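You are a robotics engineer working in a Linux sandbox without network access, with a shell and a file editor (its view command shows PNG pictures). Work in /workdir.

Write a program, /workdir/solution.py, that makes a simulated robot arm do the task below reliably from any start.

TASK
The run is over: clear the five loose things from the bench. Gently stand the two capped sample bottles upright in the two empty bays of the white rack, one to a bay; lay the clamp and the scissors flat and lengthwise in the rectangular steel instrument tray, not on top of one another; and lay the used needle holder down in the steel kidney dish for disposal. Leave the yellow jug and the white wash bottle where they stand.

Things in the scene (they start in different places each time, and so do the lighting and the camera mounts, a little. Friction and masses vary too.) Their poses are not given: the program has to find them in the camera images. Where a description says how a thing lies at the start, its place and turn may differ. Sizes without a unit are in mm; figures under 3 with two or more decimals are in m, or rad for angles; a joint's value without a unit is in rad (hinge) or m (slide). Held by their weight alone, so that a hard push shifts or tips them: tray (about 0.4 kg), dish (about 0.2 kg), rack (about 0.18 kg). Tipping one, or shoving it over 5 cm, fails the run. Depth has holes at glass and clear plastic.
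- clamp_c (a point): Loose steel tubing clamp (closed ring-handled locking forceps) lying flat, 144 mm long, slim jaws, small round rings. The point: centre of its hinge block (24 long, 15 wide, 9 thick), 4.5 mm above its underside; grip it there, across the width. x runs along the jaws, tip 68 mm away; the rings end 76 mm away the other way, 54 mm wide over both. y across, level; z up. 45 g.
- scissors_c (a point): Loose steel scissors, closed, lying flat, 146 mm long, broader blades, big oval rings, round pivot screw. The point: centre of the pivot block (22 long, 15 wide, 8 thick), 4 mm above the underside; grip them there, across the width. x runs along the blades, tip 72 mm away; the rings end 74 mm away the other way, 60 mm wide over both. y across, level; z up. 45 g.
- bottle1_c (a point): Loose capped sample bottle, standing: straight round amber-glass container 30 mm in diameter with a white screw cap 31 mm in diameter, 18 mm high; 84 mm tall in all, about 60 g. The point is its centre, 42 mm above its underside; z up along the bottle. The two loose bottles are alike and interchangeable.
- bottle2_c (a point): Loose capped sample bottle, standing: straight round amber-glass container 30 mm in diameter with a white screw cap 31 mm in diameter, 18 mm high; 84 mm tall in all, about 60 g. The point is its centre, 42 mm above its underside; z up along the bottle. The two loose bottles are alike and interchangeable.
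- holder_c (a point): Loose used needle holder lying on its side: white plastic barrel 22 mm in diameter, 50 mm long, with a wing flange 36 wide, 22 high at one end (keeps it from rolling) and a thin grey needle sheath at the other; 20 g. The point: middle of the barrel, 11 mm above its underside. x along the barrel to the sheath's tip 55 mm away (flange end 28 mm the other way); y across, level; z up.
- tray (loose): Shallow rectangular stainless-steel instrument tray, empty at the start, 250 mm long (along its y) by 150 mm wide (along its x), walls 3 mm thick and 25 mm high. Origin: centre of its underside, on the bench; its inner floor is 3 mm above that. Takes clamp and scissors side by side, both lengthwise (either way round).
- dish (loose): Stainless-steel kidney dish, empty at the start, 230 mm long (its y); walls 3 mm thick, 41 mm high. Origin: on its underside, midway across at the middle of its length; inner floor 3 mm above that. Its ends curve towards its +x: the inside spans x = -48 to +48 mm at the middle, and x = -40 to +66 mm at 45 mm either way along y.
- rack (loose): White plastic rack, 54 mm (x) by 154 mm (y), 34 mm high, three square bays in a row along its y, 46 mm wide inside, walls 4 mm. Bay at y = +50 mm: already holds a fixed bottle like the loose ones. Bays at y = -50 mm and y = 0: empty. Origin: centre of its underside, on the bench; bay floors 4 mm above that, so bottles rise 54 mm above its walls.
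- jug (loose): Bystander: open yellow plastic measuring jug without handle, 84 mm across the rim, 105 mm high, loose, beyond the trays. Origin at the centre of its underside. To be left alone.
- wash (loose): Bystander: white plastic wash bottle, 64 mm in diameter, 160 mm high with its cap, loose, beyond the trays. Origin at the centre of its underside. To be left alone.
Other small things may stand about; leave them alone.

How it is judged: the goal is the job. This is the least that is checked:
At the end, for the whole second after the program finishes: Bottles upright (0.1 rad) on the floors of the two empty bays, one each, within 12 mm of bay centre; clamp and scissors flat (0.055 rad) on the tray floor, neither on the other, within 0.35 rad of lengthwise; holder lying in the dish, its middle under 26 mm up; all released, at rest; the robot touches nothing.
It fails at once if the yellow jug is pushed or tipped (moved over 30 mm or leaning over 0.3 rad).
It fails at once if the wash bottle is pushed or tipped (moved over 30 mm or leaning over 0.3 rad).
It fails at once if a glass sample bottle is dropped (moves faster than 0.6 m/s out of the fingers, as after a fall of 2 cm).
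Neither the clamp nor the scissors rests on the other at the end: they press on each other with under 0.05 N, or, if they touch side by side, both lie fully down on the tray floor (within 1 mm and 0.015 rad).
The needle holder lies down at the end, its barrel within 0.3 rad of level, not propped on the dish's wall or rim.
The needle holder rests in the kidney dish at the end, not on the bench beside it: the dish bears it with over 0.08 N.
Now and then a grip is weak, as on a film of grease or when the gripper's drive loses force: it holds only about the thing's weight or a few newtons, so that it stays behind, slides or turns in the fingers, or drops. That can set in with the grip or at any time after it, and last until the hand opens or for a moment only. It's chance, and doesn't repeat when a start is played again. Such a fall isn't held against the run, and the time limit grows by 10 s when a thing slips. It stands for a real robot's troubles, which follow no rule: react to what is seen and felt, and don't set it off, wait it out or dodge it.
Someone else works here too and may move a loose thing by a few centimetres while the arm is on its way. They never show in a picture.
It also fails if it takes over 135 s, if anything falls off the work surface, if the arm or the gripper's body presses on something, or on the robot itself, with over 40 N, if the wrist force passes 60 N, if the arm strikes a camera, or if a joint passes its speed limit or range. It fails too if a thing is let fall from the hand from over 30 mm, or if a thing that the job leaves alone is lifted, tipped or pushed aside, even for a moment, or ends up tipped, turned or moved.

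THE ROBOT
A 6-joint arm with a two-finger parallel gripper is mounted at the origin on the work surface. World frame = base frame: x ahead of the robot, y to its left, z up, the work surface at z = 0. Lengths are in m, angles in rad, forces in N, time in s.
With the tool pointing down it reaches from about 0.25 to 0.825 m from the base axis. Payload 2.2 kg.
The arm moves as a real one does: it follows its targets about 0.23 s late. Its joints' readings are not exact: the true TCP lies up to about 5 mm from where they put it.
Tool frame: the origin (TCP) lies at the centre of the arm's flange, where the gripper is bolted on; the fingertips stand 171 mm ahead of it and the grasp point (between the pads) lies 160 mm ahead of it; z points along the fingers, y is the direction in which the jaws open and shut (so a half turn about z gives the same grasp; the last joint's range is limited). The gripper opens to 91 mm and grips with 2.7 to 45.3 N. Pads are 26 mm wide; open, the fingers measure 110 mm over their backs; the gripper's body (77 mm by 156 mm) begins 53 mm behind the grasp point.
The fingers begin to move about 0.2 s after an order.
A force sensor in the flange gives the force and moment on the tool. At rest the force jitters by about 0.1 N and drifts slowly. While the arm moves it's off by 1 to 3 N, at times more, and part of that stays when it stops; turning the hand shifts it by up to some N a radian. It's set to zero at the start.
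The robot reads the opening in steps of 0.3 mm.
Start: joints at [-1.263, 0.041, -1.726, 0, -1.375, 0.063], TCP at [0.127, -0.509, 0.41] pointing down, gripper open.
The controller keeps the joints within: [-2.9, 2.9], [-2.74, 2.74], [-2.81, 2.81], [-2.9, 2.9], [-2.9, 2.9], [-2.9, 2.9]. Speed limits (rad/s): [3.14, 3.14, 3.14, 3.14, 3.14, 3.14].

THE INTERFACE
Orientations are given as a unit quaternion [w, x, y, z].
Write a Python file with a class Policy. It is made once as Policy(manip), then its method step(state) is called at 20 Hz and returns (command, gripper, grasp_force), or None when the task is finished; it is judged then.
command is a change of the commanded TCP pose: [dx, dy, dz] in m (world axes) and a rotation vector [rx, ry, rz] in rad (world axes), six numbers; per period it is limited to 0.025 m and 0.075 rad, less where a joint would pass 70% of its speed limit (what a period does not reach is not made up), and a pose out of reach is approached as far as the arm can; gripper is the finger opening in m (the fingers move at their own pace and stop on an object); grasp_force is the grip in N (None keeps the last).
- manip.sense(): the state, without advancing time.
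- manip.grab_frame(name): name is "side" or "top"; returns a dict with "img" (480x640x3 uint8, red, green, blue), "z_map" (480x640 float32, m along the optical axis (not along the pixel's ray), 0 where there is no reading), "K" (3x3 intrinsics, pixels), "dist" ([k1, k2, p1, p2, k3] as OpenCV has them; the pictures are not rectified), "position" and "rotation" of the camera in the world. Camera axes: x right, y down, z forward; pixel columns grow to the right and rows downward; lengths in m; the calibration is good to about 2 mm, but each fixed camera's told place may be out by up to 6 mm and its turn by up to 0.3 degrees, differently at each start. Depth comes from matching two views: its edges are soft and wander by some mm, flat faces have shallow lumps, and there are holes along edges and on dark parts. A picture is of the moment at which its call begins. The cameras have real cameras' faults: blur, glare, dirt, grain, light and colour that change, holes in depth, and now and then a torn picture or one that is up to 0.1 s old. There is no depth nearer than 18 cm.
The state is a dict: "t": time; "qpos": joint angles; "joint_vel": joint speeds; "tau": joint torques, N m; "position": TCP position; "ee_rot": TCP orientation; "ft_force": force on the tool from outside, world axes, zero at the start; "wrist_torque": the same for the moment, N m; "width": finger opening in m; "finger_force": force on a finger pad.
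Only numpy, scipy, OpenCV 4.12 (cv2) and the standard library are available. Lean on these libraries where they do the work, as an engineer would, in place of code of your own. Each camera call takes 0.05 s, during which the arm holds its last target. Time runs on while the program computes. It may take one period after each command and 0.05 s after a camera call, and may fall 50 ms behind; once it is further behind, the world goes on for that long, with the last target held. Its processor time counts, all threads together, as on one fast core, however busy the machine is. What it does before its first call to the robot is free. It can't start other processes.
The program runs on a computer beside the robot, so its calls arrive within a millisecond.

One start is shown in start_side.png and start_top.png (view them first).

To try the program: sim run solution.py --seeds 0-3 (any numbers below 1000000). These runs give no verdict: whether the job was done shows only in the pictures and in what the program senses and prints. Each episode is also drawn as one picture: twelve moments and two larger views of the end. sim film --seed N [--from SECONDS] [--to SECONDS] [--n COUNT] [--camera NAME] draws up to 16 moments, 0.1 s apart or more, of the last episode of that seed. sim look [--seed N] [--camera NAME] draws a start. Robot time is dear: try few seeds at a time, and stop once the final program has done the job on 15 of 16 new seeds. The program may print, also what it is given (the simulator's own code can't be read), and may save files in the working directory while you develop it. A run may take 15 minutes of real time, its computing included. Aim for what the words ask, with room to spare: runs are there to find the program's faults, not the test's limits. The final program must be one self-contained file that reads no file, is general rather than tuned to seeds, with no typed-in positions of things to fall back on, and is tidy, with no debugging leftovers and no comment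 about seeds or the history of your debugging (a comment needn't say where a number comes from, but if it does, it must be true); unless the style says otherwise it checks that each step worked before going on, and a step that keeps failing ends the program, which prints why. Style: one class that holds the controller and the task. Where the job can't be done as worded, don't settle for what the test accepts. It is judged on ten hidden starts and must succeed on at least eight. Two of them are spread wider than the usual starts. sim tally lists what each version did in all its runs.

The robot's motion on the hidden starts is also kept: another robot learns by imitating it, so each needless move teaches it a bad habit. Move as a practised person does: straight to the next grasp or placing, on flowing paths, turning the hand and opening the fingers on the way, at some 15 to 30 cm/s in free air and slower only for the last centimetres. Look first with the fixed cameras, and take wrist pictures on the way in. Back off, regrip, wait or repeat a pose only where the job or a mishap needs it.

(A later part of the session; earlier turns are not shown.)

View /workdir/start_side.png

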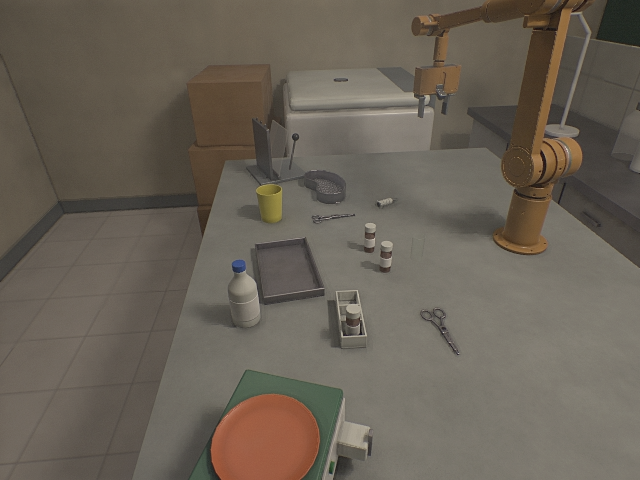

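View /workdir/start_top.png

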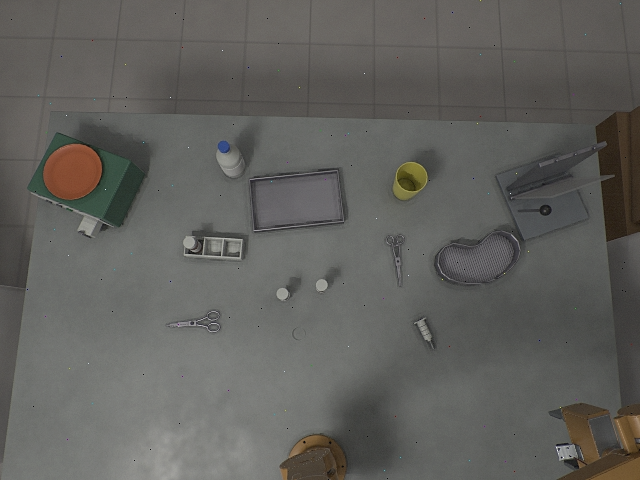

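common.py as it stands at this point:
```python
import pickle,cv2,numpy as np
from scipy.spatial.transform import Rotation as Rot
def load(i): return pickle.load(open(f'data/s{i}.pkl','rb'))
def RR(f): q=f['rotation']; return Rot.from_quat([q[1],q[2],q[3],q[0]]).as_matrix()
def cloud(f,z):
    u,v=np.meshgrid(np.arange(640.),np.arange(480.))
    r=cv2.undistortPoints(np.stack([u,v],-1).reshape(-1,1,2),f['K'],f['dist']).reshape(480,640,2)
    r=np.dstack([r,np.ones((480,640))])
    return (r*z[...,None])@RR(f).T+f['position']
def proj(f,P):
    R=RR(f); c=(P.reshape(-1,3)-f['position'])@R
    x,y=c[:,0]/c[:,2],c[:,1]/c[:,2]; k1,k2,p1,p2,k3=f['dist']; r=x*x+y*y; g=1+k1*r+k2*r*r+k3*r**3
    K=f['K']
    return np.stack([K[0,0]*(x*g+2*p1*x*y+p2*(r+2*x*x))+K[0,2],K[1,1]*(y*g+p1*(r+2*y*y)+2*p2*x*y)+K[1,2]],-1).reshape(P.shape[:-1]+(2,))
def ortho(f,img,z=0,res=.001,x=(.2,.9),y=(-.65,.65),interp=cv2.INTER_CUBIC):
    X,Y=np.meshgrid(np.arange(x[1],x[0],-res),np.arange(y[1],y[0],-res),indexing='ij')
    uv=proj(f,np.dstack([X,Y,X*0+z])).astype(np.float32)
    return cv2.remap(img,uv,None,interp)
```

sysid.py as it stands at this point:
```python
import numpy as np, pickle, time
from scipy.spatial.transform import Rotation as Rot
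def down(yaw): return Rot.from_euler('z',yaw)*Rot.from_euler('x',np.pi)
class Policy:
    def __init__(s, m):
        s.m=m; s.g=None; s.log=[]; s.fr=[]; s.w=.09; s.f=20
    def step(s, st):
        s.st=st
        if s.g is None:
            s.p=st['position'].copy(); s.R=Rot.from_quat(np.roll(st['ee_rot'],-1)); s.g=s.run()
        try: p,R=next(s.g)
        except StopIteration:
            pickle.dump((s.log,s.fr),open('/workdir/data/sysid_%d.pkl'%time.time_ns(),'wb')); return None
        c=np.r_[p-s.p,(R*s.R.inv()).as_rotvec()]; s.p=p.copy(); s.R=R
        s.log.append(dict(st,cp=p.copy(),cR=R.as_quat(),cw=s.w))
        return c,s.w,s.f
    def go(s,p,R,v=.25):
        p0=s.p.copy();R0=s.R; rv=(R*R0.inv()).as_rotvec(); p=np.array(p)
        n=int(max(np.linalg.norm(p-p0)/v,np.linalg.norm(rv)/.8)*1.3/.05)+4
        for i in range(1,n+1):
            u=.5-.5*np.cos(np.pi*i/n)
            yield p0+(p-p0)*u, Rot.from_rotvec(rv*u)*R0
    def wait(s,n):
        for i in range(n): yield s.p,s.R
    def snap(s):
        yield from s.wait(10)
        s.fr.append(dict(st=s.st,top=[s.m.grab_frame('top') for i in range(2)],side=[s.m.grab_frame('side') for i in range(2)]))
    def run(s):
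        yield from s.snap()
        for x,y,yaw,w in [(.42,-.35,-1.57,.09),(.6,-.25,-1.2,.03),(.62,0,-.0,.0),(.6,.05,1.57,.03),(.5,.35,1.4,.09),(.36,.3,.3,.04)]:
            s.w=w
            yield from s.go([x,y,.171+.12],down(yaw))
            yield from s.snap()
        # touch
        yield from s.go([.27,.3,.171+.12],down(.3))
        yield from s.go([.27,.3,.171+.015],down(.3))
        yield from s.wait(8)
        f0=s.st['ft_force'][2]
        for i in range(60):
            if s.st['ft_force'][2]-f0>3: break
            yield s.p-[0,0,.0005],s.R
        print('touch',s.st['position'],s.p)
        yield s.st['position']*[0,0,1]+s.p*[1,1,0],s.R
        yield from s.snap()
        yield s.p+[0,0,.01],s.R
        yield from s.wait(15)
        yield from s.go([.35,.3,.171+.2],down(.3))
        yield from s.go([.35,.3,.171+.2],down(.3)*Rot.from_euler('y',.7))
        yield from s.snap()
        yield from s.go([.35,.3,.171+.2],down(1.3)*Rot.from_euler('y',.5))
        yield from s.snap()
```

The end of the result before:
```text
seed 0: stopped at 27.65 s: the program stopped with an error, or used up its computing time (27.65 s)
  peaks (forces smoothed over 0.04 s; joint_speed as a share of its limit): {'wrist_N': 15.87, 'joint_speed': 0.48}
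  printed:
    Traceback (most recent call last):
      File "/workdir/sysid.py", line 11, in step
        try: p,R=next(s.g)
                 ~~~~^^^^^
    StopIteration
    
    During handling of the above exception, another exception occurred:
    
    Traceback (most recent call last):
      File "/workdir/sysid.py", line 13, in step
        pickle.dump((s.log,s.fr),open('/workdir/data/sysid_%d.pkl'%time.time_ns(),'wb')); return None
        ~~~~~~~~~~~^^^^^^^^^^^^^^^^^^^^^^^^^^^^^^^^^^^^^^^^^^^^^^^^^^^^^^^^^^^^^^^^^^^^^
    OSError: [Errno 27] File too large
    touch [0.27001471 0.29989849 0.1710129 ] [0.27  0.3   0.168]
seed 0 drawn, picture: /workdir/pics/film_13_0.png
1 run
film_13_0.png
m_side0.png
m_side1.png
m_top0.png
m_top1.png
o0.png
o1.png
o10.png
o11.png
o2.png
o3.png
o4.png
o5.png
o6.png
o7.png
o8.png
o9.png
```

```bash
cd /workdir; ls -la data; python3 - <<'E'
import re
s=open('sysid.py').read()
s=s.replace("pickle.dump((s.log,s.fr),open('/workdir/data/sysid_%d.pkl'%time.time_ns(),'wb')); return None",
"""t=time.time_ns(); pickle.dump(s.log,open('/workdir/data/sysid_%d_log.pkl'%t,'wb'))
            for i,f in enumerate(s.fr): pickle.dump(f,open('/workdir/data/sysid_%d_%02d.pkl'%(t,i),'wb'))
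            return None""")
open('sysid.py','w').write(s)
E
rm data/id0.pkl; df -h . ; sim run sysid.py --seeds 0; ls data
```

View /workdir/pics/film_13_0.png

```text
total 267192
drwxr-xr-x 2 agent agent     4096 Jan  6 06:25 .
drwxr-xr-x 4 agent agent     4096 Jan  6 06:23 ..
-rw-r--r-- 1 agent agent 67108864 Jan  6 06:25 id0.pkl
-rw-r--r-- 1 agent agent 17206648 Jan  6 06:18 s0.pkl
-rw-r--r-- 1 agent agent 17206648 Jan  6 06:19 s1.pkl
-rw-r--r-- 1 agent agent 17206648 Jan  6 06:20 s10.pkl
-rw-r--r-- 1 agent agent 17206648 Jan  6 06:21 s11.pkl
-rw-r--r-- 1 agent agent 17206648 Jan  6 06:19 s2.pkl
-rw-r--r-- 1 agent agent 17206648 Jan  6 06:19 s3.pkl
-rw-r--r-- 1 agent agent 17206648 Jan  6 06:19 s4.pkl
-rw-r--r-- 1 agent agent 17206648 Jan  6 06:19 s5.pkl
-rw-r--r-- 1 agent agent 17206648 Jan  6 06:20 s6.pkl
-rw-r--r-- 1 agent agent 17206648 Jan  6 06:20 s7.pkl
-rw-r--r-- 1 agent agent 17206648 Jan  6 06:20 s8.pkl
-rw-r--r-- 1 agent agent 17206648 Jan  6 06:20 s9.pkl
Filesystem      Size  Used Avail Use% Mounted on
/dev/vda        252G  2.1G   80G   3% /
seed 0: ran (28.95 s)
  peaks (forces smoothed over 0.04 s; joint_speed as a share of its limit): {'wrist_N': 15.87, 'joint_speed': 0.48}
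  printed:
    touch [0.27001471 0.29989849 0.1710129 ] [0.27  0.3   0.168]
seed 0 drawn, picture: /workdir/pics/film_14_0.png
1 run
s0.pkl
s1.pkl
s10.pkl
s11.pkl
s2.pkl
s3.pkl
s4.pkl
s5.pkl
s6.pkl
s7.pkl
s8.pkl
s9.pkl
sysid_1799216816420182479_00.pkl
sysid_1799216816420182479_01.pkl
sysid_1799216816420182479_02.pkl
sysid_1799216816420182479_03.pkl
sysid_1799216816420182479_04.pkl
sysid_1799216816420182479_05.pkl
sysid_1799216816420182479_06.pkl
sysid_1799216816420182479_07.pkl
sysid_1799216816420182479_08.pkl
sysid_1799216816420182479_09.pkl
sysid_1799216816420182479_log.pkl
```

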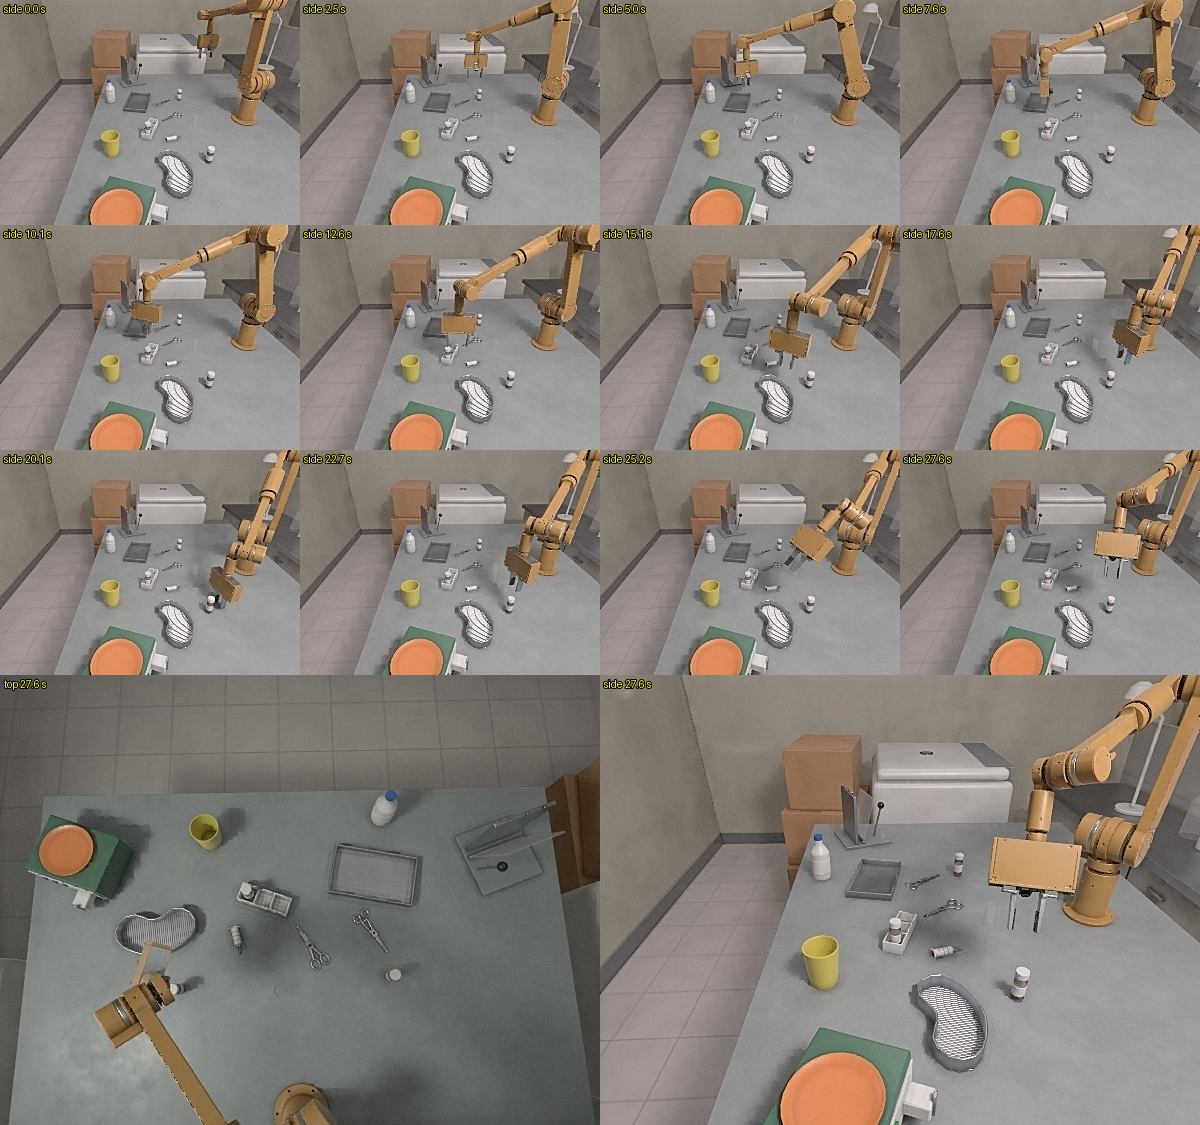

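```bash
cd /workdir; for f in data/sysid_*; do mv $f data/id0_${f##*_}; done; cat > v3.py <<'E'
from common import *
np.set_printoptions(precision=4,suppress=True,linewidth=200)
L=pickle.load(open('data/id0_log.pkl','rb'))
for l in L[60:85]: print('%.2f'%l['t'],l['cp'],l['position'],l['ft_force'],l['cw'],'%.4f'%l['width'],l['finger_force'])
print()
for l in L[100:130]: print('%.2f'%l['t'],l['cp'],l['position'],l['ft_force'],l['cw'],'%.4f'%l['width'],l['finger_force'])
print()
for l in L:
    if l['position'][2]<.185: print('%.2f'%l['t'],l['cp'],l['position'],l['ft_force'],l['wrist_torque'])
rows=[]
for i in range(10):
    d=pickle.load(open('data/id0_%02d.pkl'%i,'rb')); st=d['st']; print(st['qpos'],st['position'],st['ft_force'],st['width'])
    R=Rot.from_quat(np.roll(st['ee_rot'],-1)).as_matrix(); r=[]
    for cam in('top','side'):
        f=d[cam][0]; c=proj(f,(st['position']+R[:,2]*.06)[None])[0]
        M=np.array([[3.5,0,220-3.5*c[0]],[0,3.5,220-3.5*c[1]]])
        im=cv2.warpAffine(f['img'][...,::-1].copy(),M,(440,440),flags=cv2.INTER_CUBIC)
        for z in(0.005,.107):
            P=np.array([[a*.0385,b*.078,z] for a,b in[(1,1),(1,-1),(-1,-1),(-1,1)]])@R.T+st['position']
            for u in proj(f,P)@M[:,:2].T+M[:,2]: cv2.circle(im,tuple(np.round(u).astype(int)),2,(255,0,0),-1)
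        r.append(im)
    rows.append(np.vstack(r))
cv2.imwrite('pics/g.png',np.vstack([np.hstack(rows[:5]),np.hstack(rows[5:])]))
E
python3 v3.py
```

View /workdir/pics/g.png

```text
3.20 [ 0.4207 -0.3496  0.291 ] [ 0.4195 -0.3503  0.2919] [ 2.278  -0.9137 -0.3596] 0.03 0.0899 0.0
3.45 [ 0.4228 -0.3484  0.291 ] [ 0.4199 -0.3502  0.2918] [ 2.0977 -0.6865 -0.2632] 0.03 0.0899 0.0
3.50 [ 0.4263 -0.3465  0.291 ] [ 0.42   -0.3501  0.2918] [ 2.075  -0.3647 -0.1591] 0.03 0.0899 0.0
3.55 [ 0.4311 -0.3438  0.291 ] [ 0.4202 -0.35    0.2918] [ 1.8786 -0.808  -0.3647] 0.03 0.0899 0.0
3.60 [ 0.4372 -0.3405  0.291 ] [ 0.4209 -0.3496  0.2918] [ 1.1392 -0.7647 -0.9812] 0.03 0.0899 0.0
3.65 [ 0.4444 -0.3364  0.291 ] [ 0.4224 -0.3488  0.2918] [ 1.1637 -0.7715 -0.7829] 0.03 0.0875 0.0
3.70 [ 0.4526 -0.3319  0.291 ] [ 0.4248 -0.3476  0.2918] [ 1.398  -1.0528 -0.1742] 0.03 0.0831 0.0
3.75 [ 0.4618 -0.3268  0.291 ] [ 0.4283 -0.3458  0.2918] [ 1.2708 -0.6231 -1.1021] 0.03 0.0780 0.0
3.80 [ 0.4717 -0.3213  0.291 ] [ 0.4329 -0.3434  0.2919] [ 1.6103 -1.4168  0.3311] 0.03 0.0725 0.0
3.85 [ 0.4822 -0.3155  0.291 ] [ 0.4387 -0.3404  0.2919] [ 1.6645 -1.2116  0.3189] 0.03 0.0671 0.0
3.90 [ 0.4931 -0.3094  0.291 ] [ 0.4456 -0.3368  0.2919] [ 1.3155 -1.372  -1.4484] 0.03 0.0616 0.0
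3.95 [ 0.5043 -0.3031  0.291 ] [ 0.4533 -0.3327  0.292 ] [ 0.9402 -0.2618 -0.7214] 0.03 0.0559 0.0
4.00 [ 0.5157 -0.2969  0.291 ] [ 0.4618 -0.328   0.292 ] [-0.465   0.5628 -0.6206] 0.03 0.0505 0.0
4.05 [ 0.5269 -0.2906  0.291 ] [ 0.471  -0.3229  0.292 ] [ 0.9625 -0.4316 -0.2418] 0.03 0.0448 0.0
4.10 [ 0.5378 -0.2845  0.291 ] [ 0.4809 -0.3174  0.292 ] [ 0.9315 -1.5051 -0.2109] 0.03 0.0394 0.0
4.15 [ 0.5483 -0.2787  0.291 ] [ 0.4912 -0.3118  0.292 ] [ 0.5635 -0.8892 -0.6668] 0.03 0.0339 0.0
4.20 [ 0.5582 -0.2732  0.291 ] [ 0.5019 -0.3059  0.292 ] [ 1.218  -1.1754  1.0855] 0.03 0.0313 0.0
4.25 [ 0.5674 -0.2681  0.291 ] [ 0.5126 -0.2999  0.292 ] [ 0.596  -1.1141  0.7425] 0.03 0.0306 0.0
4.30 [ 0.5756 -0.2636  0.291 ] [ 0.5234 -0.2939  0.292 ] [ 0.4978 -0.5383 -0.0807] 0.03 0.0300 0.0
4.35 [ 0.5828 -0.2595  0.291 ] [ 0.534 -0.288  0.292] [-0.0437 -1.2982 -1.6016] 0.03 0.0300 0.0
4.40 [ 0.5889 -0.2562  0.291 ] [ 0.5442 -0.2822  0.292 ] [-1.6357  0.5851 -0.2115] 0.03 0.0300 0.0
4.45 [ 0.5937 -0.2535  0.291 ] [ 0.5538 -0.2768  0.2919] [ 0.1002  0.8138 -1.3416] 0.03 0.0300 0.0
4.50 [ 0.5972 -0.2516  0.291 ] [ 0.5628 -0.2716  0.2918] [-0.6455  0.0212 -0.9114] 0.03 0.0300 0.0
4.55 [ 0.5993 -0.2504  0.291 ] [ 0.571  -0.2669  0.2918] [ 0.1045  1.5216 -1.2194] 0.03 0.0300 0.0
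4.60 [ 0.6   -0.25   0.291] [ 0.5782 -0.2627  0.2917] [-0.2958  0.9275 -0.2122] 0.03 0.0300 0.0

5.60 [ 0.601  -0.2376  0.291 ] [ 0.6004 -0.2492  0.2919] [-2.4526 -0.1291 -0.1327] 0.0 0.0277 0.0
5.65 [ 0.6013 -0.2333  0.291 ] [ 0.6008 -0.2482  0.2919] [-2.6395 -0.0342  0.1667] 0.0 0.0231 0.0
5.70 [ 0.6017 -0.2283  0.291 ] [ 0.6014 -0.2466  0.2919] [-2.0372 -0.4788 -0.3198] 0.0 0.0179 0.0
5.75 [ 0.6022 -0.2227  0.291 ] [ 0.6023 -0.2446  0.2919] [-1.6741 -0.4347 -0.048 ] 0.0 0.0124 0.0
5.80 [ 0.6027 -0.2166  0.291 ] [ 0.603  -0.2418  0.2923] [-1.776  -0.1436 -0.1757] 0.0 0.0070 0.0
5.85 [ 0.6032 -0.21    0.291 ] [ 0.6032 -0.2382  0.2924] [-1.7391 -0.3762 -0.5161] 0.0 0.0026 0.0
5.90 [ 0.6038 -0.2029  0.291 ] [ 0.6031 -0.2338  0.2923] [-2.7796 -1.8888  0.8351] 0.0 0.0008 0.0
5.95 [ 0.6044 -0.1954  0.291 ] [ 0.6029 -0.2288  0.2921] [-1.3288 -0.1807  0.3127] 0.0 0.0005 0.0
6.00 [ 0.605  -0.1875  0.291 ] [ 0.6031 -0.2235  0.2921] [-1.6089  0.8049  0.2123] 0.0 0.0005 0.0
6.05 [ 0.6057 -0.1792  0.291 ] [ 0.6036 -0.2177  0.2922] [-3.3504 -0.1631  0.0725] 0.0 0.0005 0.0
6.10 [ 0.6063 -0.1707  0.291 ] [ 0.6042 -0.2113  0.2923] [-3.2139  0.8182  0.4999] 0.0 0.0005 0.0
6.15 [ 0.6071 -0.1618  0.291 ] [ 0.6047 -0.2046  0.2923] [-3.9841  0.3083  0.5808] 0.0 0.0005 0.0
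6.20 [ 0.6078 -0.1528  0.291 ] [ 0.6054 -0.1973  0.2923] [-4.1588 -0.4321  0.3255] 0.0 0.0005 0.0
6.25 [ 0.6085 -0.1436  0.291 ] [ 0.606  -0.1897  0.2924] [-5.6877 -0.569   0.2232] 0.0 0.0005 0.0
6.30 [ 0.6093 -0.1343  0.291 ] [ 0.6067 -0.1817  0.2924] [-6.5013 -1.666  -0.0031] 0.0 0.0005 0.0
6.35 [ 0.61  -0.125  0.291] [ 0.6074 -0.1734  0.2924] [-5.9458 -1.0318  0.9177] 0.0 0.0005 0.0
6.40 [ 0.6107 -0.1157  0.291 ] [ 0.6081 -0.1648  0.2924] [-6.2975 -0.7154 -1.0064] 0.0 0.0005 0.0
6.45 [ 0.6115 -0.1064  0.291 ] [ 0.6088 -0.156   0.2924] [-6.4659 -0.2346 -0.4765] 0.0 0.0005 0.0
6.50 [ 0.6122 -0.0972  0.291 ] [ 0.6095 -0.147   0.2925] [-8.4066 -1.5549 -0.948 ] 0.0 0.0005 0.0
6.55 [ 0.6129 -0.0882  0.291 ] [ 0.6103 -0.1379  0.2924] [-8.8487 -2.4708 -0.6701] 0.0 0.0005 0.0
6.60 [ 0.6137 -0.0793  0.291 ] [ 0.611  -0.1288  0.2925] [-7.9521 -2.5534 -0.5621] 0.0 0.0005 0.0
6.65 [ 0.6143 -0.0708  0.291 ] [ 0.6118 -0.1196  0.2925] [-6.4686 -2.1714 -0.6798] 0.0 0.0005 0.0
6.70 [ 0.615  -0.0625  0.291 ] [ 0.6125 -0.1104  0.2925] [-5.9851 -1.9451  0.7551] 0.0 0.0005 0.0
6.75 [ 0.6156 -0.0546  0.291 ] [ 0.6132 -0.1013  0.2925] [-8.3795 -2.4423  0.1664] 0.0 0.0005 0.0
6.80 [ 0.6162 -0.0471  0.291 ] [ 0.6139 -0.0924  0.2925] [-9.5132 -2.6953 -0.7992] 0.0 0.0005 0.0
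6.85 [ 0.6168 -0.04    0.291 ] [ 0.6146 -0.0836  0.2925] [-7.6457 -2.7371  1.1675] 0.0 0.0005 0.0
6.90 [ 0.6173 -0.0334  0.291 ] [ 0.6153 -0.0751  0.2925] [-10.3173  -3.4173   2.5063] 0.0 0.0005 0.0
6.95 [ 0.6178 -0.0273  0.291 ] [ 0.6159 -0.0668  0.2925] [-10.5013  -3.389    0.6757] 0.0 0.0005 0.0
7.00 [ 0.6183 -0.0217  0.291 ] [ 0.6165 -0.0589  0.2925] [-10.151   -3.2656   0.0224] 0.0 0.0005 0.0
7.05 [ 0.6187 -0.0167  0.291 ] [ 0.6171 -0.0513  0.2925] [-10.3951  -4.5698   0.7326] 0.0 0.0005 0.0

18.95 [0.27  0.3   0.181] [0.27   0.2999 0.1845] [-11.8579  -8.9203  -0.3627] [-0.3235  0.4044  0.1128]
19.00 [0.27   0.3    0.1805] [0.27   0.2999 0.184 ] [-12.4919  -9.7412  -0.0728] [-0.2952  0.4108  0.1102]
19.05 [0.27 0.3  0.18] [0.27   0.2999 0.1835] [-11.6704  -9.365    0.0099] [-0.3105  0.4051  0.1129]
19.10 [0.27   0.3    0.1795] [0.27   0.2999 0.183 ] [-11.8831  -8.893    0.1673] [-0.2879  0.3999  0.1143]
19.15 [0.27  0.3   0.179] [0.27   0.2999 0.1825] [-11.9109  -8.956    0.0545] [-0.2949  0.4127  0.121 ]
19.20 [0.27   0.3    0.1785] [0.27   0.2999 0.182 ] [-12.4843  -8.5911   0.2501] [-0.2835  0.4119  0.125 ]
19.25 [0.27  0.3   0.178] [0.27   0.2999 0.1815] [-12.5791  -8.2353   0.1868] [-0.2735  0.4271  0.1245]
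19.30 [0.27   0.3    0.1775] [0.27   0.2999 0.181 ] [-13.0072  -8.4913  -0.1197] [-0.281   0.4164  0.1236]
19.35 [0.27  0.3   0.177] [0.27   0.2999 0.1805] [-12.8419  -8.8792  -0.71  ] [-0.2905  0.4207  0.1175]
19.40 [0.27   0.3    0.1765] [0.27   0.2999 0.18  ] [-12.988   -9.2842  -0.6731] [-0.2936  0.4266  0.1145]
19.45 [0.27  0.3   0.176] [0.27   0.2999 0.1795] [-12.7935  -8.5028   0.0454] [-0.2896  0.4139  0.1296]
19.50 [0.27   0.3    0.1755] [0.27   0.2999 0.179 ] [-12.4386  -8.4912   0.0453] [-0.2791  0.4202  0.122 ]
19.55 [0.27  0.3   0.175] [0.27   0.2999 0.1785] [-12.173   -8.465   -0.2152] [-0.2709  0.4181  0.121 ]
19.60 [0.27   0.3    0.1745] [0.27   0.2999 0.178 ] [-11.713   -8.0203   0.1165] [-0.2677  0.4065  0.1116]
19.65 [0.27  0.3   0.174] [0.27   0.2999 0.1775] [-12.1954  -7.9849   0.6426] [-0.2515  0.4086  0.1108]
19.70 [0.27   0.3    0.1735] [0.27   0.2999 0.177 ] [-12.1779  -8.5654   0.0399] [-0.2887  0.4197  0.1194]
19.75 [0.27  0.3   0.173] [0.27   0.2999 0.1765] [-12.5987  -8.5701   0.3745] [-0.2765  0.4192  0.1199]
19.80 [0.27   0.3    0.1725] [0.27   0.2999 0.176 ] [-12.3907  -8.0821   0.4236] [-0.2866  0.4175  0.1047]
19.85 [0.27  0.3   0.172] [0.27   0.2999 0.1755] [-12.7413  -8.818   -0.0652] [-0.274   0.4317  0.1295]
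19.90 [0.27   0.3    0.1715] [0.27   0.2999 0.175 ] [-12.9635  -8.6104   0.192 ] [-0.2684  0.4081  0.1179]
19.95 [0.27  0.3   0.171] [0.27   0.2999 0.1745] [-12.7798  -8.9505   0.5098] [-0.2808  0.4237  0.127 ]
20.00 [0.27   0.3    0.1705] [0.27   0.2999 0.174 ] [-12.3097  -8.3063   0.3662] [-0.2697  0.4202  0.1158]
20.05 [0.27 0.3  0.17] [0.27   0.2999 0.1735] [-12.7027  -8.4778  -0.0175] [-0.2566  0.4221  0.1358]
20.10 [0.27   0.3    0.1695] [0.27   0.2999 0.173 ] [-12.4299  -8.5144   0.3715] [-0.2666  0.4147  0.1239]
20.15 [0.27  0.3   0.169] [0.27   0.2999 0.1725] [-12.0703  -8.6932   0.5599] [-0.2582  0.407   0.1398]
20.20 [0.27   0.3    0.1685] [0.27   0.2999 0.172 ] [-12.2238  -8.6735   0.4294] [-0.2841  0.4128  0.1207]
20.25 [0.27  0.3   0.168] [0.27   0.2999 0.1715] [-12.5447  -8.5647  -0.0886] [-0.2837  0.4271  0.1191]
20.30 [0.27  0.3   0.171] [0.27   0.2999 0.171 ] [-13.264   -8.9604   5.2541] [-0.4677  0.5494  0.1067]
20.35 [0.27  0.3   0.171] [0.27  0.3   0.171] [-14.8356  -9.9821  14.4153] [-0.9102  0.8443  0.0562]
20.40 [0.27  0.3   0.171] [0.2701 0.3    0.171 ] [-15.3519 -10.168   15.6577] [-0.9175  0.8834  0.0505]
20.45 [0.27  0.3   0.171] [0.2701 0.3    0.171 ] [-15.0132 -10.0941  15.7462] [-0.9132  0.89    0.0539]
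20.50 [0.27  0.3   0.171] [0.2701 0.3    0.171 ] [-14.7489 -10.1007  15.5895] [-0.9307  0.8864  0.058 ]
20.55 [0.27  0.3   0.171] [0.2701 0.3    0.171 ] [-15.1946 -10.1255  15.4783] [-0.9245  0.881   0.0516]
20.60 [0.27  0.3   0.171] [0.2701 0.3    0.1709] [-14.8809 -10.2451  15.6993] [-0.9202  0.8925  0.0462]
20.65 [0.27  0.3   0.171] [0.2701 0.3    0.171 ] [-15.0222  -9.9303  15.7835] [-0.9371  0.8913  0.0463]
20.70 [0.27  0.3   0.171] [0.2701 0.3    0.171 ] [-15.0502  -9.9701  15.5457] [-0.9255  0.8824  0.0473]
20.75 [0.27  0.3   0.171] [0.2701 0.3    0.171 ] [-14.844  -10.1644  15.7964] [-0.9172  0.881   0.0505]
20.80 [0.27  0.3   0.171] [0.2701 0.3    0.171 ] [-14.8636 -10.1925  15.6044] [-0.9128  0.8915  0.0438]
20.85 [0.27  0.3   0.181] [0.2701 0.3    0.171 ] [-15.1947 -10.228   15.809 ] [-0.9199  0.8984  0.0503]
21.10 [0.27  0.3   0.181] [0.2701 0.3    0.171 ] [-15.2595  -9.9321  15.8982] [-0.9208  0.8936  0.0606]
21.15 [0.27  0.3   0.181] [0.2701 0.3    0.171 ] [-14.1356  -9.6623  11.0557] [-0.7736  0.7832  0.0644]
21.20 [0.27  0.3   0.181] [0.27   0.2999 0.1716] [-12.3634  -8.5761   0.5189] [-0.2633  0.4063  0.1232]
21.25 [0.27  0.3   0.181] [0.2697 0.2995 0.1729] [-11.8617  -8.8465  -0.0345] [-0.2915  0.4201  0.1143]
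21.30 [0.27  0.3   0.181] [0.2695 0.2992 0.1745] [-13.2     -7.5215  -0.7715] [-0.2717  0.4377  0.1192]
21.35 [0.27  0.3   0.181] [0.2693 0.299  0.176 ] [-12.5641  -8.8836   0.2167] [-0.2886  0.4225  0.1184]
21.40 [0.27  0.3   0.181] [0.2692 0.2989 0.1772] [-12.0448  -8.0176  -0.117 ] [-0.2809  0.4112  0.113 ]
21.45 [0.27  0.3   0.181] [0.2692 0.2988 0.1782] [-12.2976  -8.1773  -0.6076] [-0.2772  0.4091  0.1224]
21.50 [0.27  0.3   0.181] [0.2691 0.2987 0.1788] [-12.461   -8.1366  -1.0205] [-0.2896  0.4067  0.1324]
21.55 [0.27  0.3   0.181] [0.269  0.2986 0.1792] [-12.9013  -7.816   -0.8299] [-0.2803  0.4162  0.1241]
21.60 [0.27  0.3   0.181] [0.269  0.2986 0.1795] [-11.8661  -8.556   -0.7894] [-0.2886  0.4121  0.1191]
21.65 [0.27  0.3   0.181] [0.269  0.2986 0.1797] [-12.1703  -7.9277  -1.0395] [-0.2777  0.4295  0.1234]
21.70 [0.27  0.3   0.181] [0.269  0.2985 0.1799] [-12.5055  -8.5627  -1.2327] [-0.2778  0.4067  0.1169]
21.75 [0.27  0.3   0.181] [0.269  0.2985 0.18  ] [-12.2528  -7.5821  -1.2379] [-0.2735  0.4005  0.1197]
21.80 [0.27  0.3   0.181] [0.269  0.2985 0.1801] [-11.9694  -8.1954  -0.9502] [-0.2687  0.4035  0.127 ]
21.85 [0.2703 0.3    0.1818] [0.2689 0.2985 0.1801] [-11.857   -8.2326  -0.7007] [-0.2689  0.4079  0.1331]
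21.90 [0.2713 0.3    0.184 ] [0.2691 0.2987 0.1804] [-12.3082  -8.3229  -0.5317] [-0.2968  0.3969  0.1106]
21.95 [0.2728 0.3    0.1877] [0.2694 0.2991 0.1808] [-12.5234  -8.2536  -0.6161] [-0.2762  0.4134  0.1266]
22.00 [0.2749 0.3    0.1928] [0.2696 0.2994 0.1814] [-12.9354  -8.2686  -0.2191] [-0.2772  0.4217  0.1253]
22.05 [0.2776 0.3    0.1992] [0.2698 0.2997 0.1823] [-12.9499  -8.5337  -0.2648] [-0.2804  0.4482  0.1406]
22.10 [0.2808 0.3    0.2068] [0.2701 0.3001 0.1838] [-12.7407  -9.247   -0.0736] [-0.2956  0.4212  0.118 ]
[-1.2634  0.0417 -1.7271  0.0001 -1.3746  0.0626] [ 0.1272 -0.5092  0.4089] [ 0.0149 -0.1592  0.017 ] 0.090132
[-0.6353  0.1878 -1.8056 -0.0012 -1.1475  0.9356] [ 0.4195 -0.3503  0.2919] [ 2.278  -0.9137 -0.3596] 0.08987300000000001
[-0.3451  0.4332 -1.4989 -0.002  -1.2081  0.8566] [ 0.5996 -0.2507  0.292 ] [-2.4436 -0.0049 -0.5764] 0.030044
[ 0.0522  0.3603 -1.5934 -0.0007 -1.1858  0.0533] [ 0.6196 -0.0006  0.2925] [-11.1016  -5.615   -0.4079] 0.000518
[ 0.1371  0.3204 -1.6454  0.0017 -1.1753 -1.433 ] [0.6002 0.0499 0.2918] [ -6.9573 -19.9847  -0.5364] 0.030044
[ 0.6632  0.3388 -1.6225  0.0023 -1.1789 -0.7368] [0.5001 0.3494 0.2917] [ -8.108  -18.7763   0.0182] 0.08987300000000001
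[ 0.7647 -0.0042 -2.012  -0.0011 -1.1329  0.4644] [0.3603 0.3    0.292 ] [-12.2175  -8.0436  -0.208 ] 0.039886
[ 0.9196  0.0294 -2.2576 -0.0012 -0.8538  0.6205] [0.2701 0.3    0.171 ] [-15.1947 -10.228   15.809 ] 0.039886
[ 0.8606 -0.2848 -2.2013 -0.5719 -0.6878  0.9097] [0.3505 0.2998 0.3726] [-10.1498  -7.8627  -6.0372] 0.039886
[ 0.6983 -0.2266 -2.0534  0.3482 -0.9197 -0.7582] [0.3497 0.2998 0.3714] [ -7.9913 -16.4215  -4.7862] 0.039886
```

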